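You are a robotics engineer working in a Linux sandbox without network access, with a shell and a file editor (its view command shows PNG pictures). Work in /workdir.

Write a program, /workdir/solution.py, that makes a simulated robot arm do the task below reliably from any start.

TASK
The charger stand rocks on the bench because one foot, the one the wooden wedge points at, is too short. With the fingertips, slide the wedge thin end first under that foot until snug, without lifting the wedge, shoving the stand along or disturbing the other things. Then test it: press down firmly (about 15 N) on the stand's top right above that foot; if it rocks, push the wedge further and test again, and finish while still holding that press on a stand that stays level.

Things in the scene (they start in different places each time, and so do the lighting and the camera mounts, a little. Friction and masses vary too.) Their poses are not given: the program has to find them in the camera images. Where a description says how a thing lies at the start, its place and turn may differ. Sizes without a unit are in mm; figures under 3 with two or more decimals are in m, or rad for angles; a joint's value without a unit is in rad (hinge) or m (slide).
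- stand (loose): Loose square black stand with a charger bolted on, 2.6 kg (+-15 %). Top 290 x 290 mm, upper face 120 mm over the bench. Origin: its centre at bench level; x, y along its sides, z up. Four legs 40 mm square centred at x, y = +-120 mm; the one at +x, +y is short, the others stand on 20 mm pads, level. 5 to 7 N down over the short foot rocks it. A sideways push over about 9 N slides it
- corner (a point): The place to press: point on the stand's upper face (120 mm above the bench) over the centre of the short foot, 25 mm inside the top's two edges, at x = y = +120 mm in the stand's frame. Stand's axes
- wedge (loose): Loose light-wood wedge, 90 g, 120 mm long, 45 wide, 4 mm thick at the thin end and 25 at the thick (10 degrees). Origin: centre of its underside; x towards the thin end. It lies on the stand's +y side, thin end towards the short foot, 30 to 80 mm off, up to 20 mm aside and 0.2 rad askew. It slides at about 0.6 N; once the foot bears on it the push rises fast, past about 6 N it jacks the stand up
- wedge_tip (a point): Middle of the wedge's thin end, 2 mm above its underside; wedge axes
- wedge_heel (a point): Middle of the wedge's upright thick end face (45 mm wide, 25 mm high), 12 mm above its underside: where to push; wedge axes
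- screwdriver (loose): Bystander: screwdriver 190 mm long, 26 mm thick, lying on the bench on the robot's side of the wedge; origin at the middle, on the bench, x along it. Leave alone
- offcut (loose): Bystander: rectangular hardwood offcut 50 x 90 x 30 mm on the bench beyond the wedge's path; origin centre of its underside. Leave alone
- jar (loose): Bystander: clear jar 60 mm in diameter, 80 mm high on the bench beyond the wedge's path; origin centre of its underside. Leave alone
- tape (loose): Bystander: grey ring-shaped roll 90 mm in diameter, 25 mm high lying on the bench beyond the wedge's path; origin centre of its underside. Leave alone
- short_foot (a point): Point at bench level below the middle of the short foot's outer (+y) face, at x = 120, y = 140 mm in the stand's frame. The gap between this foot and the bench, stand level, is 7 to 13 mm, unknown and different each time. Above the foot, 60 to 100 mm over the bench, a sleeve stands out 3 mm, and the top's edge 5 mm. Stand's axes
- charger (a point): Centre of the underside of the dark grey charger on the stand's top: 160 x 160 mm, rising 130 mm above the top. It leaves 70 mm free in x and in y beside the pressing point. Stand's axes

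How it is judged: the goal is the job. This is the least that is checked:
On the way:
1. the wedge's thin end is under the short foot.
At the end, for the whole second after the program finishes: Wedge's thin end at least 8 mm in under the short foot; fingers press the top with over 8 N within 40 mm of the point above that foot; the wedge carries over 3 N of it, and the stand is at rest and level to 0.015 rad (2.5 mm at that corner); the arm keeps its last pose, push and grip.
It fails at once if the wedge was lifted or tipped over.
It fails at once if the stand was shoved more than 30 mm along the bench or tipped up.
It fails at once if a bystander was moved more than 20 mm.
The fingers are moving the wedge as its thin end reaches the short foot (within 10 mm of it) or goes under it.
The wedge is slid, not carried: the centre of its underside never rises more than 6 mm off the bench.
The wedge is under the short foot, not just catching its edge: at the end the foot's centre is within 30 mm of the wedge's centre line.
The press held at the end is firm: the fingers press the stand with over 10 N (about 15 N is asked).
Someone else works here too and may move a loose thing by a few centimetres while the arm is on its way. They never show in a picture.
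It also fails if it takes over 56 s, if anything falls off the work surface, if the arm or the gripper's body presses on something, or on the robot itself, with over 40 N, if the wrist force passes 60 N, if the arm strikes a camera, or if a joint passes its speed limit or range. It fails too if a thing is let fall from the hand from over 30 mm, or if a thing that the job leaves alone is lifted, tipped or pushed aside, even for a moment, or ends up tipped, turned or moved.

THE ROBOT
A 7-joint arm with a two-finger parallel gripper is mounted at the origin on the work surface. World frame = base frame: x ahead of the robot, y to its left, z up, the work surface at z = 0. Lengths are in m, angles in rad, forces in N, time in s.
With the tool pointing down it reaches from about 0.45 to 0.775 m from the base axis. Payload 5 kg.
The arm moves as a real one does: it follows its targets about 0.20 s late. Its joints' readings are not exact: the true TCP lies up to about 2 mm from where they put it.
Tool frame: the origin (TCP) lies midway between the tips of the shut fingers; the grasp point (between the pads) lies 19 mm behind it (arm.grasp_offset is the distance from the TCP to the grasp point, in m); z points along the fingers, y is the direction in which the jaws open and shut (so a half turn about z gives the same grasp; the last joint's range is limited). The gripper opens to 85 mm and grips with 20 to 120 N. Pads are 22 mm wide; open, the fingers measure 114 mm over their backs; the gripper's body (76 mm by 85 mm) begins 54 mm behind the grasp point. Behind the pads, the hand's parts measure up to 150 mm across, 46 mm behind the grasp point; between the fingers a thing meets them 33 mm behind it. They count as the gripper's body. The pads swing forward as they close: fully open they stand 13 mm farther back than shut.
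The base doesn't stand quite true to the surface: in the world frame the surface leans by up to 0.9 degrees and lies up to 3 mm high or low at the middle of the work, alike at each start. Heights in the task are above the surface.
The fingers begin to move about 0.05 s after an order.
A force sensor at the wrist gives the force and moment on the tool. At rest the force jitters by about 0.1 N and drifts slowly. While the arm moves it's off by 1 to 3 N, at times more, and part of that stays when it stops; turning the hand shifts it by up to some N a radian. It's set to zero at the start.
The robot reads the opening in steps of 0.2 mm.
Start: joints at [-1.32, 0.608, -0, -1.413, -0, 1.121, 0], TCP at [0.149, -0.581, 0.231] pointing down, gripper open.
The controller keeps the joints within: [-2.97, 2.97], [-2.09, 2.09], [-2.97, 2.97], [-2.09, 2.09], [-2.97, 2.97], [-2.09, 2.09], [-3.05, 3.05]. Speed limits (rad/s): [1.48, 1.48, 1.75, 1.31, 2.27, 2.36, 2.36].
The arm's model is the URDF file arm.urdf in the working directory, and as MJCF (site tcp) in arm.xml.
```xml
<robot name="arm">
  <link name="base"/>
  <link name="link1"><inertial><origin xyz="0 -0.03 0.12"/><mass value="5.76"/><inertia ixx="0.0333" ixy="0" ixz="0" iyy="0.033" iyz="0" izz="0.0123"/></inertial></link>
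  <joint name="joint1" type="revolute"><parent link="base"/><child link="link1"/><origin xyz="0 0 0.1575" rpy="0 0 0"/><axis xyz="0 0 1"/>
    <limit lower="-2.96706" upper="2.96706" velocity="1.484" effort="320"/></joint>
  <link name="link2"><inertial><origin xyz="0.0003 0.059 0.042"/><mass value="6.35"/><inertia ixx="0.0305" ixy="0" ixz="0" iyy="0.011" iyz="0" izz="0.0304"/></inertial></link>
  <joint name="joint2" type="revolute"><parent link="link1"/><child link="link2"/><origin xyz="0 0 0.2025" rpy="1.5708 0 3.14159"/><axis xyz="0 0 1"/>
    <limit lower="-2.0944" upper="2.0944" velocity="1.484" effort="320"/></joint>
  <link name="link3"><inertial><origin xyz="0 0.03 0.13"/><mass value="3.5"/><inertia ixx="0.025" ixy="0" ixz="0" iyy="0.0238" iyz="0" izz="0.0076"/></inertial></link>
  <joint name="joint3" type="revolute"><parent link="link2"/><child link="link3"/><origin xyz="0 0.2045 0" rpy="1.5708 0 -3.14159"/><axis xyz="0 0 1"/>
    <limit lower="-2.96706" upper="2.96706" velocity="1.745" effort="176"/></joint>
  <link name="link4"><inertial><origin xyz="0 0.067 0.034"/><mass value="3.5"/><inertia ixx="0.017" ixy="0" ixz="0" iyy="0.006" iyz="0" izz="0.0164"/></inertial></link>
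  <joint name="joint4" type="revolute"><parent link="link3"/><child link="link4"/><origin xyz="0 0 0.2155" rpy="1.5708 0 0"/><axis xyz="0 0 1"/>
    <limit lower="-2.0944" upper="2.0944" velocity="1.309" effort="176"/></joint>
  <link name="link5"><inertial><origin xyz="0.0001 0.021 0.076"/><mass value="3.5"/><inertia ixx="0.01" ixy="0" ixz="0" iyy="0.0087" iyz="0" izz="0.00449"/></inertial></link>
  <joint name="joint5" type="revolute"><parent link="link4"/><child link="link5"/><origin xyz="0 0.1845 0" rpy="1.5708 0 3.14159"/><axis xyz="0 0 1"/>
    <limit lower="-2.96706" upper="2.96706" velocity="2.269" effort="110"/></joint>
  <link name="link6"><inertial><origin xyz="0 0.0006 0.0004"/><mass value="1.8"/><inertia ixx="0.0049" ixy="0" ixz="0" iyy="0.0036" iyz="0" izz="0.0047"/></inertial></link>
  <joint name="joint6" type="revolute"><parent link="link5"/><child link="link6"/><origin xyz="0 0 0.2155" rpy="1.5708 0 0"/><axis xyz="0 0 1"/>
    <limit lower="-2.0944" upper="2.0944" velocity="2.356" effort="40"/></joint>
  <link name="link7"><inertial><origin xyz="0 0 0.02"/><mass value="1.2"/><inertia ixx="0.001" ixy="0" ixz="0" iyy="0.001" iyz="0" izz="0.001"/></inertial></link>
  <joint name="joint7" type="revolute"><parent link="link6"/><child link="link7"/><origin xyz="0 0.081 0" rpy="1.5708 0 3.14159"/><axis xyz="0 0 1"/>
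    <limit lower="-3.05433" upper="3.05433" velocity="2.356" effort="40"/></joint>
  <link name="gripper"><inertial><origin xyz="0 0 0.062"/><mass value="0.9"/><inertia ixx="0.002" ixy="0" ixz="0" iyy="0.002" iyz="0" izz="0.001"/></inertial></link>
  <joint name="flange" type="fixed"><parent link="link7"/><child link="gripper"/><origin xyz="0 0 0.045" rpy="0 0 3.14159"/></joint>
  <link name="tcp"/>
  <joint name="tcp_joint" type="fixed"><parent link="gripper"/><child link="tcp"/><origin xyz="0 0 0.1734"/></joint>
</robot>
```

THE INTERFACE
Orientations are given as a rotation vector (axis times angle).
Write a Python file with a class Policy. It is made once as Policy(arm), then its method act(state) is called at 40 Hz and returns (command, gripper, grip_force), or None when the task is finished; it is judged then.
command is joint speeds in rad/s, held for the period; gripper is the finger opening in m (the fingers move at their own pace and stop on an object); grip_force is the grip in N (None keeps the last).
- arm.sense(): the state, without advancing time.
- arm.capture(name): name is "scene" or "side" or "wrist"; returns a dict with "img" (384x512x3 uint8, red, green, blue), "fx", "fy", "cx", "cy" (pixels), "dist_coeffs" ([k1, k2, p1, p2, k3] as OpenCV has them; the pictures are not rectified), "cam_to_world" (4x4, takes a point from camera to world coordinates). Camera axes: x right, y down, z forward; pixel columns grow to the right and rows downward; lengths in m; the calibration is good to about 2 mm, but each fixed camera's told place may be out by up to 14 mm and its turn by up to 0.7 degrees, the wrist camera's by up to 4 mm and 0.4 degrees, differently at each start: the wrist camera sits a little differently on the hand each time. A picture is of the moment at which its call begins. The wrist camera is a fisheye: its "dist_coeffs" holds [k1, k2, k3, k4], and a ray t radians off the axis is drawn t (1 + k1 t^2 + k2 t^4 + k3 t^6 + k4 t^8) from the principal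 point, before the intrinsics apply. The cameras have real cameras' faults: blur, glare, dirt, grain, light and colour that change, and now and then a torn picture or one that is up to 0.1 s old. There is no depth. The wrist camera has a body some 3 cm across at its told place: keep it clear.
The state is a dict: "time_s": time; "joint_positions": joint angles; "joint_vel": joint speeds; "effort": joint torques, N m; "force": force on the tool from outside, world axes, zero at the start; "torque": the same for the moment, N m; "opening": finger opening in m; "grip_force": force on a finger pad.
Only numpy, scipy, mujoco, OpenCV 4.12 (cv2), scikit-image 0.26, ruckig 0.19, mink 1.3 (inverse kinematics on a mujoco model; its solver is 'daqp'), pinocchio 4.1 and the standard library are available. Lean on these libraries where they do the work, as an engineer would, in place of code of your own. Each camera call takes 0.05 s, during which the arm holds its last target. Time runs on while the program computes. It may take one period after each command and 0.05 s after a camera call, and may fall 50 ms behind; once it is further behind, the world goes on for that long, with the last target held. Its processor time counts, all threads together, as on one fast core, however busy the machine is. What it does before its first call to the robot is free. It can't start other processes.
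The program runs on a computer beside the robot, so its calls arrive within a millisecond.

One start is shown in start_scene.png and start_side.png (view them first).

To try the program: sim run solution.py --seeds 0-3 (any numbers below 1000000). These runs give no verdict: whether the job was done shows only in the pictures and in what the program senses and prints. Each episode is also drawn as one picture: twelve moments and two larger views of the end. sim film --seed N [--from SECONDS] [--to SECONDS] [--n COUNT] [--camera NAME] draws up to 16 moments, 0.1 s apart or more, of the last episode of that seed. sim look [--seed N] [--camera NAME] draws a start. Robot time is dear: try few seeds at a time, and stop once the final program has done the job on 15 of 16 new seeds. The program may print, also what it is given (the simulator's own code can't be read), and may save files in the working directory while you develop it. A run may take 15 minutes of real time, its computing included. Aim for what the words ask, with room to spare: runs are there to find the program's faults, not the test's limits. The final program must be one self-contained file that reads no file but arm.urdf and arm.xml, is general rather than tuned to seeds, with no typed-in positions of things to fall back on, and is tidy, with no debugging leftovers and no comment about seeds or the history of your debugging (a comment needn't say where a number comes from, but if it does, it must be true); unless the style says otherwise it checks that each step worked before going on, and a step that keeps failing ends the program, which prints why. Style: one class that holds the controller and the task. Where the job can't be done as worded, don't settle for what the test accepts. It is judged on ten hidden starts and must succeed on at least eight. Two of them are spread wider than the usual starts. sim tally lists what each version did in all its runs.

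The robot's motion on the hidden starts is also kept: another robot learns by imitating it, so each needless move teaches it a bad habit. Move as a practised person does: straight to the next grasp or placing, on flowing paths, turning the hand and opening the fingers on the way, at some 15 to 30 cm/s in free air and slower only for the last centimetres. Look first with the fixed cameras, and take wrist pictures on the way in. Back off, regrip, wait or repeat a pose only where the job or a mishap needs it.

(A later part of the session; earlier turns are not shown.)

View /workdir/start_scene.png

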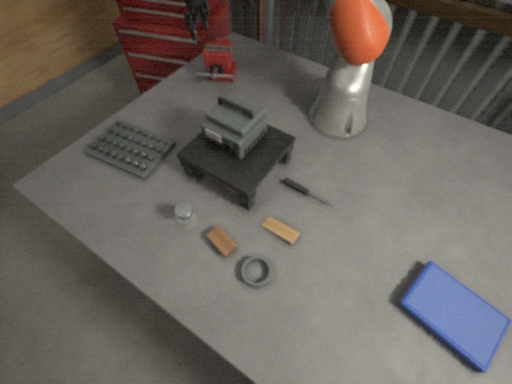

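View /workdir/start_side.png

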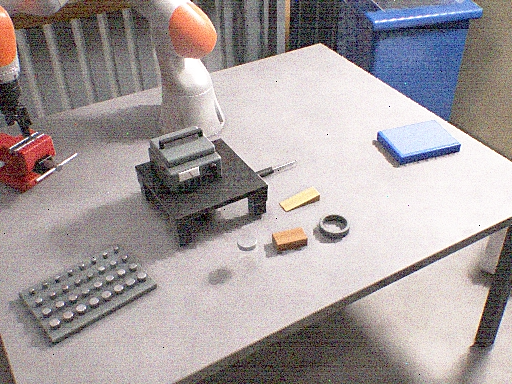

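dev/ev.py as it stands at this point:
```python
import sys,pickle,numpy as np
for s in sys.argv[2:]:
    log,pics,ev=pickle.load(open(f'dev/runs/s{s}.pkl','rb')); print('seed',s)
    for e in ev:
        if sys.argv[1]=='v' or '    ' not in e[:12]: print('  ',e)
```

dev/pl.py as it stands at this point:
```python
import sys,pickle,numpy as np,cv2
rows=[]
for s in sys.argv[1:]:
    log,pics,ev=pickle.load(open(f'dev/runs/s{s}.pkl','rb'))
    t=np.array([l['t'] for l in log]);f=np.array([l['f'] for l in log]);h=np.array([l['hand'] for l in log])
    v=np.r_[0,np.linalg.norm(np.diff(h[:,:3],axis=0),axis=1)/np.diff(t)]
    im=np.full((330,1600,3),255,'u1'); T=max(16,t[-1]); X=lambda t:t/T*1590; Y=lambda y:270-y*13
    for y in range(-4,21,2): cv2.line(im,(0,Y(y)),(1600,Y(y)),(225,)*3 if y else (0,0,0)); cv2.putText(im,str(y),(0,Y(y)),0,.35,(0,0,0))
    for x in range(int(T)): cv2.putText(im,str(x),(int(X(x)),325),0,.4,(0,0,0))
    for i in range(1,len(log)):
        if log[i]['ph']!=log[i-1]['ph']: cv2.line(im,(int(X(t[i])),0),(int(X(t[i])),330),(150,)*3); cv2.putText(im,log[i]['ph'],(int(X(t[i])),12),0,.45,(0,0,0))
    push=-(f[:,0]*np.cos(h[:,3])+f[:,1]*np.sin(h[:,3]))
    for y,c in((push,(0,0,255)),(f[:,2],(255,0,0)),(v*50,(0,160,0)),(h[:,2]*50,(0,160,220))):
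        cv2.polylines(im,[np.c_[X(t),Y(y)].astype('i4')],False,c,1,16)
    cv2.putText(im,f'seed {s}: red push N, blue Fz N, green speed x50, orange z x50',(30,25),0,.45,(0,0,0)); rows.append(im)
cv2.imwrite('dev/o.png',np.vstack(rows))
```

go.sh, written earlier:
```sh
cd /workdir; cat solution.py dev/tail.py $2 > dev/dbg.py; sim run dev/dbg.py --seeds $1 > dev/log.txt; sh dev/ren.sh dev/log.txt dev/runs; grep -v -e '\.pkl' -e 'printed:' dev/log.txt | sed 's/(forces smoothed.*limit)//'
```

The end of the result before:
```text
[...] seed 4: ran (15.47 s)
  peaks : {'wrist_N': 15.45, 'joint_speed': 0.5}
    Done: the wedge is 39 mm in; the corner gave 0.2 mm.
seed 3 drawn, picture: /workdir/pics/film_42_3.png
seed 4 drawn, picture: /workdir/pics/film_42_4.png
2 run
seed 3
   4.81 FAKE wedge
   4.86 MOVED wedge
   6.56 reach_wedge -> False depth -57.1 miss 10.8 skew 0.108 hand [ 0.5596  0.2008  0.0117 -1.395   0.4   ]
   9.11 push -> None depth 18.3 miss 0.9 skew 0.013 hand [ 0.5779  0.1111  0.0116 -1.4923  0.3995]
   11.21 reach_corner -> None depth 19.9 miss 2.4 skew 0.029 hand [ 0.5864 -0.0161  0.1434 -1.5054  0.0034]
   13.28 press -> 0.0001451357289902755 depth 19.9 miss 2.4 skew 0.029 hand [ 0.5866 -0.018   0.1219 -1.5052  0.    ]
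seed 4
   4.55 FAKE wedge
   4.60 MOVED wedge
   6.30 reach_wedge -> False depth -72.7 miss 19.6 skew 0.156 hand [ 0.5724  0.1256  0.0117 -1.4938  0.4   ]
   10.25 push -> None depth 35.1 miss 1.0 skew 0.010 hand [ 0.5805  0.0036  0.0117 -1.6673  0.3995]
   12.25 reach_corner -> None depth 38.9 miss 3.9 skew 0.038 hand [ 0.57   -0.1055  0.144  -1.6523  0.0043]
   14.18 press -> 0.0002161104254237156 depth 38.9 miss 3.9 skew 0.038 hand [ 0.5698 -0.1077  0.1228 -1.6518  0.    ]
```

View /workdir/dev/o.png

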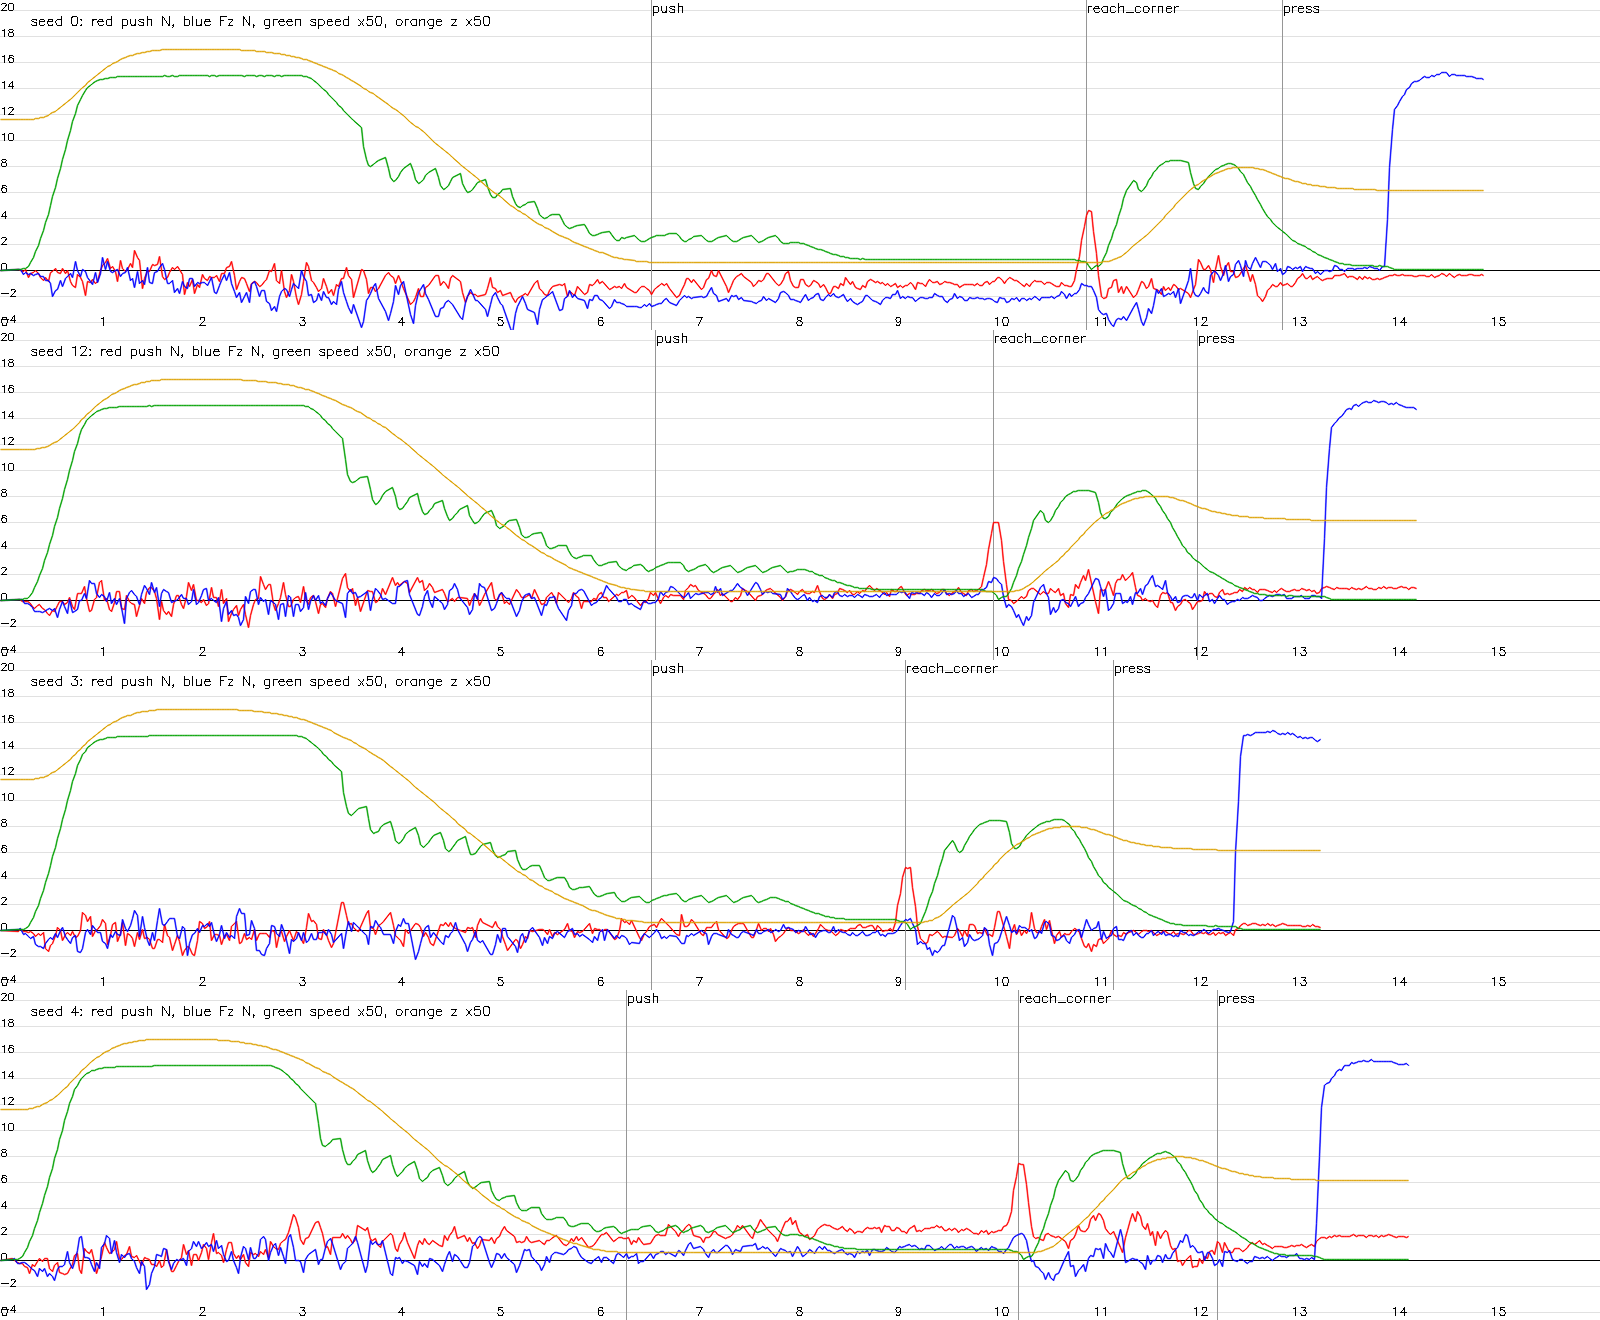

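```bash
cd /workdir; (cat dev/t_fake.py; cat <<'E'
    def sight(s,v,th):
        if th=='wedge' and hasattr(s,'_f') and not hasattr(s,'_g'):
            if s.pose[2]>.07: return None
            s._g=1
        return super().sight(v,th)
WHEN=lambda s,st:s.pose[2]<.25 and st['time_s']>2; WHAT=('wedge',(.012,-.03,.05))
E
) > dev/t2.py; sh dev/go.sh 4 dev/t2.py; python dev/ev.py s 4; python dev/pl.py 4; sed -n '95,2000p' solution.py; awk 'length>104' solution.py
```

View /workdir/dev/o.png

```text
seed 4: ran (17.0 s)
  peaks : {'wrist_N': 15.57, 'joint_speed': 0.5}
    Trying again: the wedge keeps being moved.
    Done: the wedge is 38 mm in; the corner gave 0.2 mm.
seed 4 drawn, picture: /workdir/pics/film_43_4.png
1 run
seed 4
   3.48 FAKE wedge
   5.10 MOVED wedge
   5.20 reach_wedge -> FAIL depth -74.1 miss 22.8 skew 0.183 hand [ 0.5748  0.1223  0.0652 -1.4383  0.4001]
   7.78 reach_wedge -> False depth -73.1 miss 19.8 skew 0.159 hand [ 0.5723  0.1277  0.0117 -1.4951  0.4   ]
   11.78 push -> None depth 35.9 miss 1.0 skew 0.010 hand [ 0.5806  0.0036  0.0119 -1.6698  0.3995]
   13.78 reach_corner -> None depth 38.2 miss 3.6 skew 0.031 hand [ 0.57   -0.1055  0.1443 -1.6533  0.0043]
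   15.70 press -> 0.0001881893793597711 depth 38.2 miss 3.6 skew 0.031 hand [ 0.5698 -0.1077  0.1228 -1.6528  0.    ]
PICTURE_PERIODS = 8


def heading(yaw):
    return np.array([np.cos(yaw), np.sin(yaw)])


def wrap(angle):
    return (angle + np.pi) % (2 * np.pi) - np.pi


def turn(yaw):
    return np.array([[np.cos(yaw), -np.sin(yaw), 0], [np.sin(yaw), np.cos(yaw), 0], [0, 0, 1]])


def to_world(pose, point):
    return pose[:2] + turn(pose[2])[:2, :2] @ point


def to_local(pose, point):
    return (point - pose[:2]) @ turn(pose[2])[:2, :2]


def compose(pose, offset):
    return np.r_[to_world(pose, offset[:2]), pose[2] + offset[2]]


def relative(pose, other):
    return np.r_[to_local(pose, other[:2]), wrap(other[2] - pose[2])]


def planar(hand):
    return hand[[0, 1, 3]]


def block(x, y, half_x, half_y, bottom, top):
    return np.array(list(product((x - half_x, x + half_x), (y - half_y, y + half_y), (bottom, top))))


def faces(solids):
    """The six bounding planes of each eight-cornered solid."""
    return np.array([np.unique(ConvexHull(s).equations.round(7), axis=0) for s in solids])


def edge_samples(solids, spacing):
    """Rows of (point, direction) along the solids' edges."""
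    rows = []
    for solid, bit, i in product(solids, (1, 2, 4), range(8)):
        if not i & bit:
            edge = solid[i | bit] - solid[i]
            length = np.linalg.norm(edge)
            steps = int(length / spacing)
            rows += [np.r_[solid[i] + edge * (k + 0.5) / steps, edge / length] for k in range(steps)]
    return np.array(rows)


def build_models():
    """Planes that hide what lies behind them, and edge samples to look for, by name."""
    feet = list(product((-0.12, 0.12), repeat=2))
    top = [block(0, 0, 0.145, 0.145, 0.1, TOP_HEIGHT)]
    legs = [block(x, y, half, half, low, high) for x, y in feet
            for half, low, high in ((0.02, 0.010, 0.06), (0.023, 0.06, 0.1))]
    charger = [block(-0.03, -0.03, 0.085, 0.085, TOP_HEIGHT, CHARGER_HEIGHT)]
    wedge = block(0, 0, WEDGE_HALF, 0.0225, 0, 0.025)
    wedge[[5, 7], 2] = 0.004
    hand = [block(0, 0, 0.014, 0.028, -0.06, 0.002), block(0, 0, 0.024, 0.07, -0.125, -0.035),
            block(0, 0, 0.046, 0.046, -0.175, -0.065), block(0, 0, 0.07, 0.07, -0.38, -0.175)]
    solids = {"stand": faces(top + legs + charger), "wedge": faces([wedge]), "hand": faces(hand)}
    leg_edges = edge_samples(legs, 0.008)
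    leg_edges = leg_edges[(leg_edges[:, 5] > 0) | (leg_edges[:, 2] < 0.02)]     # upright or lowest
    edges = {"stand": np.vstack([edge_samples(top, 0.01), leg_edges]),
             "wedge": edge_samples([wedge], 0.006)}
    return solids, edges


SOLIDS, EDGES = build_models()


def first_hit(planes, eye, targets):
    """Where rays from eye (0) through targets (1) first meet the solids; inf where they miss."""
    rate = np.einsum("sfk,nk->fsn", planes[..., :3], targets - eye) + 1e-12
    along = -(planes[..., :3] @ eye + planes[..., 3]).T[..., None] / rate
    enter = np.where(rate < 0, along, 0).max(axis=0).clip(0)
    leave = np.where(rate > 0, along, np.inf).min(axis=0)
    return np.where(enter < leave, enter, np.inf).min(axis=0)


def bench_height(estimate, xy):
    level, *slope = estimate[SLOTS["bench"]]
    return level + (xy - BENCH_MIDDLE) @ slope


def frame(estimate, thing):
    """Rotation and origin of a thing that rests on the leaning bench."""
    pose = estimate[SLOTS[thing]]
    _, sx, sy = estimate[SLOTS["bench"]]
    lean = np.array([[1, 0, -sx], [0, 1, -sy], [sx, sy, 1]])
    return lean @ turn(pose[2]), np.r_[pose[:2], bench_height(estimate, pose[:2])]


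def project(view, estimate, points):
    """Pixels of world points, allowing for the camera's mounting error and the picture's age."""
    told = view["cam_to_world"]
    error = estimate[SLOTS[view["name"]]] + estimate[-1] * view["twist"]
    rays = (points - told[:3, 3]) @ told[:3, :3] @ cv2.Rodrigues(error[3:])[0].T + error[:3]
    k = view["dist_coeffs"]
    if view["name"] == "wrist":
        radius = np.hypot(rays[:, 0], rays[:, 1]) + 1e-9
        angle = np.arctan2(radius, rays[:, 2])
        flat = rays[:, :2] * (angle * np.polyval(np.r_[k[::-1], 1], angle ** 2) / radius)[:, None]
    else:
        flat = rays[:, :2] / rays[:, 2:]
        x, y = flat.T
        r2 = x * x + y * y
        gain = np.polyval([k[4], k[1], k[0], 1], r2) + 2 * (k[2] * y + k[3] * x)
        flat = flat * gain[:, None] + r2[:, None] * [k[3], k[2]]
    return flat * [view["fx"], view["fy"]] + [view["cx"], view["cy"]]


def pixels(view, estimate, thing, points):
    rotation, origin = frame(estimate, thing)
    return project(view, estimate, points @ rotation.T + origin)


def pixel_rates(view, estimate, thing, points, slots):
    """Derivatives of the points' pixels by the given entries of the estimate: (slot, point, 2)."""
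    base = pixels(view, estimate, thing, points)
    nudged = estimate + 1e-5 * np.eye(len(estimate))[slots]
    return np.array([pixels(view, e, thing, points) - base for e in nudged]) / 1e-5


def sample(image, uv):
    return cv2.remap(image, uv.astype(np.float32, copy=False), None, cv2.INTER_LINEAR,
                     borderMode=cv2.BORDER_REPLICATE)


def feature_images(picture):
    """Images in which the stand (dark) and the wedge (warm in colour) stand out, in any light."""
    red, green, blue = cv2.split(cv2.GaussianBlur(picture.astype(np.float32), (0, 0), 1.0))
    grey = (red + green + blue) / 3
    light = cv2.blur(grey, (41, 41)) + 8
    balance = np.median(((red + 4) / (blue + 4))[96:288:4, 128:384:4])
    return {"stand": -grey / light, "wedge": (red - balance * blue) / light}


def outline(view, estimate, thing):
    """The thing's edge samples on its visible outline, and the same points 1 mm further out."""
    frames = {"stand": frame(estimate, "stand"), "hand": view["hand"]}
    rotation, origin = frame(estimate, thing)
    camera = view["cam_to_world"][:3, 3]
    eye = (camera - origin) @ rotation
    points, directions = EDGES[thing][:, :3], EDGES[thing][:, 3:]
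    across = np.cross(directions, points - eye)
    across /= np.linalg.norm(across, axis=1, keepdims=True)
    points, across = np.vstack([points, points]), np.vstack([across, -across])
    uv = pixels(view, estimate, thing, points)
    keep = np.all((uv > 6) & (uv < np.array(view["img"].shape[1::-1]) - 6), axis=1)
    for gap in (0.0005, 0.006):
        keep[keep] = np.isinf(first_hit(SOLIDS[thing], eye, (points + gap * across)[keep]))
    points, across = points[keep], across[keep]
    for other, (axes, centre) in frames.items():
        if other != thing:
            beside = (points + 0.003 * across) @ rotation.T + origin
            keep = first_hit(SOLIDS[other], (camera - centre) @ axes, (beside - centre) @ axes) > 1
            points, across = points[keep], across[keep]
    return points, points + 0.001 * across


def search(view, estimate, thing, shift, swing):
    """Try poses within shift (m) and swing (rad) of the estimate; return the best and its score."""
    points, outer = outline(view, estimate, thing)
    if len(points) < 16:
        return estimate, 0.0
    some = np.linspace(0, len(points) - 1, min(len(points), 64)).astype(int)
    points, outer = points[some], outer[some]
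    uv = pixels(view, estimate, thing, points)
    reach = (6 * (pixels(view, estimate, thing, outer) - uv)).astype(np.float32)
    rates = pixel_rates(view, estimate, thing, points, SLOTS[thing])
    step = {"stand": 0.04, "wedge": 0.1}[thing]
    shifts = 0.006 * np.arange(-round(shift / 0.006), round(shift / 0.006) + 1)
    swings = step * np.arange(-round(swing / step), round(swing / step) + 1)
    moves = np.stack(np.meshgrid(shifts, shifts, swings), axis=-1).reshape(-1, 3)
    tried = np.tensordot(moves.astype(np.float32), rates.astype(np.float32), 1) + uv.astype(np.float32)
    image = view["features"][thing]
    contrast = (sample(image, tried - reach) - sample(image, tried + reach)) / CONTRAST[thing]
    scores = np.tanh(contrast).mean(axis=1)
    best = np.argmax(scores - 0.05 * np.linalg.norm(moves / [shift, shift, swing], axis=1))
    found = estimate.copy()
    found[SLOTS[thing]] += moves[best]
    return found, float(scores[best])


def fit(view, estimate, thing):
    """Fit the thing's outline to the edges near it.

    Returns the share of the outline that matched, and the evidence as a matrix Q: the squared
    misfit of any estimate e is [e, 1] Q [e, 1], with the picture's age eliminated.
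    """
    points, outer = outline(view, estimate, thing)
    if len(points) < 16:
        return 0.0, None
    slots = np.concatenate([SLOTS[name] for name in (thing, "bench", view["name"], "age")])
    start, estimate = estimate, estimate.copy()
    prior = np.diag(SPREAD[slots] ** -2.0)
    normals = pixels(view, estimate, thing, outer) - pixels(view, estimate, thing, points)
    per_mm = np.linalg.norm(normals, axis=1)
    normals /= per_mm[:, None]
    smear = np.linalg.norm(pixel_rates(view, estimate, thing, points, SLOTS["age"])[0], axis=1)
    noise = np.sqrt(0.6 ** 2 + per_mm ** 2 + (0.01 * smear) ** 2)
    offsets = np.arange(-10, 10.1, 0.5)
    for window in (3.0, 2.0, 1.5):
        uv = pixels(view, estimate, thing, points)
        profile = sample(view["features"][thing], uv[:, None] + offsets[:, None] * normals[:, None])
        drop = (profile[:, :-6] - profile[:, 6:]) / CONTRAST[thing]
        at = offsets[3:-3]
        peak = np.argmax(drop * np.exp(-0.5 * (at / (2 * window * noise[:, None])) ** 2), axis=1)
        near = drop.clip(1e-6) ** 4 * (abs(at - at[peak, None]) <= 2)
        gaps = near @ at / near.sum(axis=1)
        strength = (2.5 * drop[np.arange(len(peak)), peak] - 0.25).clip(0, 1)
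        rates = np.einsum("snk,nk->ns", pixel_rates(view, estimate, thing, points, slots), normals)
        step = np.zeros(len(slots))
        for _ in range(4):
            trust = strength / (1 + ((gaps - rates @ step) / (window * noise)) ** 2) ** 2
            weights = trust / (6 * noise ** 2)      # neighbouring samples share their errors
            step = np.linalg.solve(rates.T * weights @ rates + prior,
                                   rates.T * weights @ gaps - prior @ (estimate - start)[slots])
        rows = np.zeros((len(points), len(estimate) + 1))
        rows[:, slots], rows[:, -1] = rates, -gaps - rates @ estimate[slots]
        estimate[slots] += step
    evidence = rows.T * weights @ rows
    evidence[-2, -2] += SPREAD[-1] ** -2
    evidence = eliminate(evidence, SLOTS["age"])
    evidence[-1, -1] -= combine([evidence], estimate)[1]
    return float(trust.mean()), evidence


def eliminate(evidence, slots):
    """What the evidence still says once the given entries may take any value."""
    return evidence - evidence[:, slots] @ np.linalg.pinv(evidence[np.ix_(slots, slots)]) @ evidence[slots]


def pose_evidence(thing, pose, spread):
    """Evidence that a thing has this pose, give or take spread."""
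    rows = np.c_[np.eye(len(SPREAD))[SLOTS[thing]], -pose] / np.array(spread)[:, None]
    return rows.T @ rows


def combine(evidence, estimate):
    """The estimate that best agrees with a list of evidence, and its misfit."""
    centre = np.r_[estimate[:6], np.zeros(len(estimate) - 6)]
    rows = np.c_[np.eye(len(centre)), -centre] / SPREAD[:, None]
    total = sum(evidence, rows.T @ rows)
    best = np.linalg.solve(total[:-1, :-1], -total[:-1, -1])
    return best, total[-1, -1] + total[-1, :-1] @ best


def discount_outliers(evidence, estimate):
    """The same list of evidence, each piece weighted by how well it agrees with the others."""
    weighted = evidence
    for _ in range(5):
        best = np.r_[combine(weighted, estimate)[0], 1]
        weighted = [piece / (1 + max(best @ piece @ best / DISAGREEMENT, 0) ** 2) for piece in evidence]
    return weighted


def wooden_pieces(view):
    """Poses of the wedge-sized wooden patches on the bench ahead, each both ways round."""
    cell = 0.005
    grid = np.stack(np.meshgrid(np.arange(0.25, 0.95, cell), np.arange(-0.55, 0.65, cell), 0.014), axis=-1)
    grid = grid[:, :, 0]
    uv = project(view, np.zeros(len(SPREAD)), grid.reshape(-1, 3))
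    warmth = sample(view["features"]["wedge"], uv.reshape(*grid.shape[:2], 2))
    warmth -= np.median(warmth)
    around = cv2.dilate(warmth, np.ones((9, 9), np.uint8))
    mask = (warmth > CONTRAST["wedge"]) & (warmth > around / 2)
    patches, labels, stats, _ = cv2.connectedComponentsWithStats(mask.astype(np.uint8))
    for label in range(1, patches):
        if 0.003 < stats[label, cv2.CC_STAT_AREA] * cell ** 2 < 0.01:
            xy = grid[labels == label][:, :2]
            spread, axes = np.linalg.eigh(np.cov(xy.T))
            if 0.09 < np.sqrt(12 * spread[1]) < 0.16:
                yaw = np.arctan2(axes[1, 1], axes[0, 1])
                yield np.r_[xy.mean(axis=0), yaw]
                yield np.r_[xy.mean(axis=0), wrap(yaw + np.pi)]


def find_pair(view):
    """The best estimate, with its score, in which a wedge points at a foot of the stand."""
    options = [(None, 0.0)]
    for wedge in wooden_pieces(view):
        guesses = []
        for skew in (-0.25, 0.0, 0.25):
            yaw = wrap(wedge[2] + skew + np.pi / 2)
            centre = to_world(np.r_[wedge[:2], yaw], np.negative(FOOT_FACE) - (0, WEDGE_HALF + 0.055))
            estimate = np.r_[centre, yaw, wedge, np.zeros(len(SPREAD) - 6)]
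            guesses.append(search(view, estimate, "stand", 0.07, 0.12))
        estimate, _ = max(guesses, key=lambda guess: guess[1])
        estimate, stand_score = search(view, estimate, "stand", 0.02, 0.08)
        estimate, wedge_score = search(view, estimate, "wedge", 0.012, 0.1)
        options.append((estimate, stand_score * max(wedge_score, 0)))
    return max(options, key=lambda option: option[1])


def steering(wedge, foot):
    """Sideslip (rad) and curvature (1/m) of the wedge's centroid that aim it squarely at the foot.

    Both are limited by how far off centre the fingertips can bear on the heel.
    """
    along, aside = to_local(foot, to_world(wedge, (WEDGE_CENTROID - WEDGE_HALF, 0)))
    skew = wrap(wedge[2] - foot[2])
    travel = max(AIM_DEPTH - along - (2 * WEDGE_HALF - WEDGE_CENTROID), 0.025)
    span = max(0.01 - along, travel)
    slip = np.array([1.0, 0.0])
< truncated lines 328-491 >
...ge here, until a picture says otherwise."""
        self.estimate[SLOTS["wedge"]] = pose
        self.evidence["wedge"] = [pose_evidence("wedge", pose, (0.004, 0.004, 0.06))]

    def look(self, camera):
        """Take a picture and update the estimate; return whether the wedge showed."""
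        view = self.capture(camera)
        self.note(view, "stand")
        return self.note(view, "wedge")

    def survey(self):
        """Find the stand and the wedge afresh with the fixed cameras."""
        for first, second in (("scene", "side"), ("side", "scene")):
            view = self.capture(first)
            estimate, score = find_pair(view)
            if score > CLEAR_MATCH:
                self.estimate, self.evidence, self.retired = estimate, {"stand": [], "wedge": []}, {}
                if self.note(view, "stand") and self.note(view, "wedge"):
                    self.look(second)
                    return
        self.evidence = {}
        raise RuntimeError("the cameras show no wedge pointing at the stand")

    # Moving

    def hand(self):
        """The hand's pose by the joint readings."""
        tcp = self.sensed.get_transform_frame_to_world("tcp", "site")
        x_axis = tcp.rotation().as_matrix()[:, 0]
        return np.r_[tcp.translation(), np.arctan2(x_axis[1], x_axis[0]), np.arcsin(x_axis[2])]

    def force(self, periods=2):
        return np.mean(self.forces[-periods:], axis=0)

    def command(self, pose):
        """Joint speeds that bring the arm's target to this hand pose in one period."""
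        self.pose = pose
        rotation = mink.SO3.from_matrix(hand_rotation(*pose[3:]))
        self.hand_task.set_target(mink.SE3.from_rotation_and_translation(rotation, pose[:3]))
        speeds = mink.solve_ik(self.target, [self.hand_task, self.elbow_task], DT, "daqp",
                               damping=1e-6, limits=self.limits)
        self.target.integrate_inplace(speeds, DT)
        return speeds

    def stride(self, speed):
        """The distance to cover in this period while changing smoothly to the given speed."""
        self.speed += np.clip(speed - self.speed, -2 * ACCELERATION * DT, ACCELERATION * DT)
        return self.speed * DT

    def hold(self, seconds):
        self.speed = 0.0
        for _ in range(round(seconds / DT)):
            yield self.command(self.pose)

    def halt(self):
        """Stop at once: the arm trails its target, so bring the target back to the hand."""
        self.speed = 0.0
        for _ in range(2):
            yield self.command(self.hand())

    def follow(self, plan, speeds, watch=lambda left, period: None):
        """Move along the spline over the poses from plan(), which may change as pictures come in.

        speeds maps lengths left to the speed there. watch(length left, period) is called on the
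        way; it stops the move by returning what is wrong.
        """
        start = self.pose
        points = np.array([start, *plan()])
        drift = np.zeros_like(points)
        knots = np.r_[0, 0, 0, np.linspace(0, 1, len(points) - 2), 1, 1, 1]
        places = np.linspace(0, 1, 200)
        place = 0.0
        for period in count():
            drift += DT * (64 * (np.array([start, *plan()]) - points) - 16 * drift)
            points += DT * drift
            curve = BSpline(knots, points, 3)
            steps = np.diff(curve(places), axis=0) * [1, 1, 1, 0.15, 0.15]
            lengths = np.r_[0, np.cumsum(np.linalg.norm(steps, axis=1))]
            done = np.interp(place, places, lengths)
            left = lengths[-1] - done
            if left < 1e-4:
                return
            jolt = np.linalg.norm(self.force() - np.median(self.forces[-20:], axis=0))
            bumped = period > 20 and left < 0.1 and jolt > BUMP_FORCE
            trouble = "the hand bumped into something" if bumped else watch(left, period)
            if trouble:
                yield from self.halt()
                raise RuntimeError(trouble)
            stride = self.stride(np.interp(left, list(speeds), list(speeds.values())))
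            place = np.interp(done + stride, lengths, places)
            yield self.command(curve(place))

    def on_wedge(self, wedge, along, tilt):
        """The hand's pose at pushing height over the wedge's centre line, along from its heel."""
        xy = to_world(wedge, (along - WEDGE_HALF, 0))
        height = bench_height(self.estimate, xy) + PAD_CLEARANCE + PAD_HALF * np.sin(tilt)
        return np.r_[xy, height, self.pose[3] + wrap(wedge[2] - self.pose[3]), tilt]

    def astride(self, wedge, tilt):
        """The hand's pose with a finger each side of the wedge's centroid; open pads stand back."""
        return self.on_wedge(wedge, WEDGE_CENTROID + 0.003, tilt) - 0.003 * UP

    # The task

    def reach_wedge(self):
        """Come down to the wedge, looking on the way: to its heel, or astride it if it lies too far
        aside to be steered in. Returns whether the fingers are astride it."""
        start = self.pose
        behind = to_world(self.wedge, (-WEDGE_HALF - 0.05, 0))
        tilt = reachable_tilt(np.r_[behind, 0.15], self.wedge[2])
        start_y, end_y = to_local(self.stand, np.array([start[:2], behind]))[:, 1]
        cameras = cycle(("scene", "wrist", "side", "wrist") * 2 + ("scene", "side"))
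        straddle = not self.can_steer(self.wedge)
        aim, seen = self.wedge, False

        def plan():
            def at(gap, lift):
                return self.on_wedge(self.wedge, -PAD_HALF * np.cos(tilt) - gap, tilt) + lift * UP

            def on_way(share, height):
                pose = start + share * (last[0] - start)
                pose[:2] *= max(1, min(LEAST_RADIUS, np.hypot(*last[0][:2])) / np.hypot(*pose[:2]))
                return pose + (height - pose[2]) * UP

            if straddle:
                last = [self.astride(self.wedge, tilt) + lift * UP for lift in (0.045, 0.03, 0.015, 0)]
            else:
                last = [at(0.04, 0.03), at(0.033, 0), at(0.016, 0), at(HEEL_GAP, 0)]
            if start_y > 0.08:
                clear = start[2] + 0.05
                return [on_way(0, clear), on_way(0.5, clear), on_way(1, clear), *last]
            clear = CHARGER_HEIGHT + 0.09
            past = np.clip((0.13 - start_y) / (end_y - start_y), 0.5, 0.9)
            return [on_way(0.1, clear), on_way(0.4, clear), on_way(past, clear), on_way(1, 0.28), *last]

        def watch(left, period):
            nonlocal aim, seen, straddle
            if straddle or self.hand()[2] > 0.04:
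                self.opening = STRADDLE_OPENING if straddle else PUSH_OPENING
            if left > 0.34 or period % PICTURE_PERIODS:
                return None
            seen |= self.look(next(cameras))
            if left > 0.12:
                aim = self.wedge
                straddle = straddle or not self.can_steer(aim)
            elif not seen and period > 4 * PICTURE_PERIODS and self.depth(aim) < 0:
                self.evidence = {}
                return "the wedge is not where it was"
            elif np.linalg.norm((self.wedge - aim) * [1, 1, 0.05]) > 0.014:
                return "the wedge keeps being moved"
            return None

        end_speed = SLIDE_SPEED if self.depth(self.wedge) < -0.01 and not straddle else FEEL_SPEED
        speeds = {0: end_speed, 0.04: 0.07, 0.12: 0.15, 0.3: 0.2, 0.45: FREE_SPEED}
        yield from self.follow(plan, speeds, watch)
        return straddle

    def line_up(self):
        """Guide the wedge sideways between the open fingertips onto the foot's axis."""
        goal = compose(self.foot, (to_local(self.foot, self.wedge[:2])[0], 0, 0))
        start, end = self.pose, self.astride(goal, self.pose[4])
        self.retire("wedge")
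        self.opening = GUIDE_OPENING
        yield from self.hold(0.2)
        yield from self.follow(lambda: np.linspace(start, end, 4)[1:], {0: 0.01, 0.02: SLIDE_SPEED})
        yield from self.hold(0.2)
        self.place_wedge(goal)
        self.opening = STRADDLE_OPENING

    def push(self, least_depth):
        """Steer the wedge in under the foot until the push rises."""
        nose = WEDGE_HALF + PAD_HALF * np.cos(self.pose[4])
        lying = self.wedge
        held = relative(planar(self.pose), lying)       # the wedge's pose from the hand
        self.retire("wedge")
        cameras = cycle(("wrist", "scene", "wrist", "side"))
        pushes, strays = [], 0
        for period in count(1):
            wedge = compose(planar(self.pose), held)
            depth = self.depth(wedge)
            trailing = compose(planar(self.hand()), held)
            actual = max(lying, trailing, key=self.depth)
            self.estimate[SLOTS["wedge"]] = actual

            pushes.append(-self.forces[-1][:2] @ heading(self.pose[3]))
            rise = np.mean(pushes[-2:]) - np.median(pushes[-40:])
            snug = rise > (SNUG_FORCE if self.depth(actual) > least_depth else BUMP_FORCE)
            if snug or strays > 1 or self.depth(actual) > MOST_DEPTH:
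                self.place_wedge(actual)
                yield from self.halt()
                if strays > 1:
                    raise RuntimeError("the wedge slips off the fingertips")
                return

            if depth < -0.006 and period % PICTURE_PERIODS == 0:
                view = self.capture(next(cameras))
                if view["name"] != "wrist":
                    self.note(view, "stand")
                evidence = self.sight(view, "wedge")
                if evidence is not None:
                    found = combine([*self.known(), evidence], self.estimate)[0][SLOTS["wedge"]]
                    error = relative(actual, found)
                    strays = strays + 1 if np.hypot(*error[:2]) > 0.015 else 0
                    if not strays:
                        held[1:] += 0.5 * error[1:]
                        wedge = compose(planar(self.pose), held)

            stride = self.stride(np.clip(FEEL_SPEED + 2 * (FEEL_DEPTH - depth), FEEL_SPEED, SLIDE_SPEED))
            if held[0] > nose:
                held[0] -= stride
            elif depth < STEER_DEPTH:
                wedge = steered(wedge, self.foot, stride)
            else:
                wedge = compose(wedge, (stride, 0, 0))
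            x, y, yaw = compose(wedge, relative(held, np.zeros(3)))
            climb = bench_height(self.estimate, (x, y)) - bench_height(self.estimate, self.pose[:2])
            yield self.command(np.array([x, y, self.pose[2] + climb, yaw, self.pose[4]]))

    def reach_corner(self):
        """Rise from the heel to just above the corner, checking the wedge's place on the way."""
        start = self.pose
        back = np.r_[-heading(start[3]), 0, 0, 0]
        pictures = {16: "side", 36: "scene"}

        def plan():
            xy = to_world(self.stand, CORNER)
            yaw = start[3] + wrap(self.foot[2] - start[3])
            corner = np.r_[xy, bench_height(self.estimate, xy) + TOP_HEIGHT, yaw, 0]
            above = np.r_[start[:2], corner[2] + 0.04, (start[3:] + corner[3:]) / 2]
            return [start + 0.008 * back + 0.002 * UP, start + 0.012 * back + 0.04 * UP, above,
                    corner + 0.045 * UP, corner + 0.028 * UP, corner + 0.015 * UP]

        def watch(left, period):
            if period in pictures:
                self.look(pictures[period])
            under = self.depth(self.wedge) > 0.008 and self.miss(self.wedge) < MOST_MISS
            return None if under or period != max(pictures) else "the wedge is not under the foot"

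        yield from self.follow(plan, {0: 0.04, 0.06: 0.18}, watch)

    def press(self):
        """Press on the corner with a steady force; return how far it sank under the load."""
        top = bench_height(self.estimate, self.pose[:2]) + TOP_HEIGHT
        while True:
            zero = np.median(self.forces[-16:], axis=0)
            if self.force(1)[2] - zero[2] > TOUCH_FORCE:
                break
            if self.pose[2] < top - 0.015:
                raise RuntimeError("the fingers do not meet the stand's top")
            stride = self.stride(TOUCH_SPEED + 4 * max(self.pose[2] - top - 0.006, 0))
            yield self.command(self.pose - stride * UP)

        # The servo is a spring: a target kept a little below the hand gives a steady force.
        self.speed = 0.0
        compliance = self.pose[:2] @ self.pose[:2] / SHOULDER_STIFFNESS
        asked, touched, steady = PRESS_FORCE, self.hand()[2], 0.0
        for time in np.arange(0, 6, DT):
            height = self.hand()[2]
            force = self.force() - zero
            if force[2] < TOUCH_FORCE:
                touched = height
            steady = steady + DT if abs(force[2] - PRESS_FORCE) < 1.5 else 0.0
            if steady > 0.8 or touched - height > 2 * ROCK_SINK:
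                return touched - height
            if time > 0.3:
                asked = np.clip(asked + 1.3 * DT * (PRESS_FORCE - force[2]), 0, 1.5 * PRESS_FORCE)
            sideways = self.pose[:2] + 2 * DT * compliance * force[:2]      # yield, so as not to shove
            yield self.command(np.r_[sideways, height - asked * compliance, self.pose[3:]])
        raise RuntimeError("the press does not settle")

    def run(self):
        self.target.update(self.sensed.q)
        self.pose = self.hand()
        least_depth = LEAST_DEPTH
        for attempt in range(1, ATTEMPTS + 1):
            try:
                if self.evidence:
                    self.look("side")
                    self.look("scene")
                else:
                    self.survey()
                if (yield from self.reach_wedge()):
                    yield from self.line_up()
                    if (yield from self.reach_wedge()):
                        raise RuntimeError("the wedge does not stay lined up")
                yield from self.push(least_depth)
                yield from self.reach_corner()
                sink = yield from self.press()
                depth = self.depth(self.wedge)
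                if sink > ROCK_SINK:
                    least_depth = depth + 0.5 * sink / WEDGE_SLOPE
                    raise RuntimeError(f"the stand rocks by {1000 * sink:.1f} mm")
                print(f"Done: the wedge is {1000 * depth:.0f} mm in; the corner gave {1000 * sink:.1f} mm.")
                return
            except RuntimeError as trouble:
                print(f"{'Stopped' if attempt == ATTEMPTS else 'Trying again'}: {trouble}.")
    return evidence - evidence[:, slots] @ np.linalg.pinv(evidence[np.ix_(slots, slots)]) @ evidence[slots]
    grid = np.stack(np.meshgrid(np.arange(0.25, 0.95, cell), np.arange(-0.55, 0.65, cell), 0.014), axis=-1)
    best = lsq_linear(effects / tolerances[:, None], -errors / tolerances, (-most, most), method="bvls").x
            stride = self.stride(np.clip(FEEL_SPEED + 2 * (FEEL_DEPTH - depth), FEEL_SPEED, SLIDE_SPEED))
                print(f"Done: the wedge is {1000 * depth:.0f} mm in; the corner gave {1000 * sink:.1f} mm.")
```

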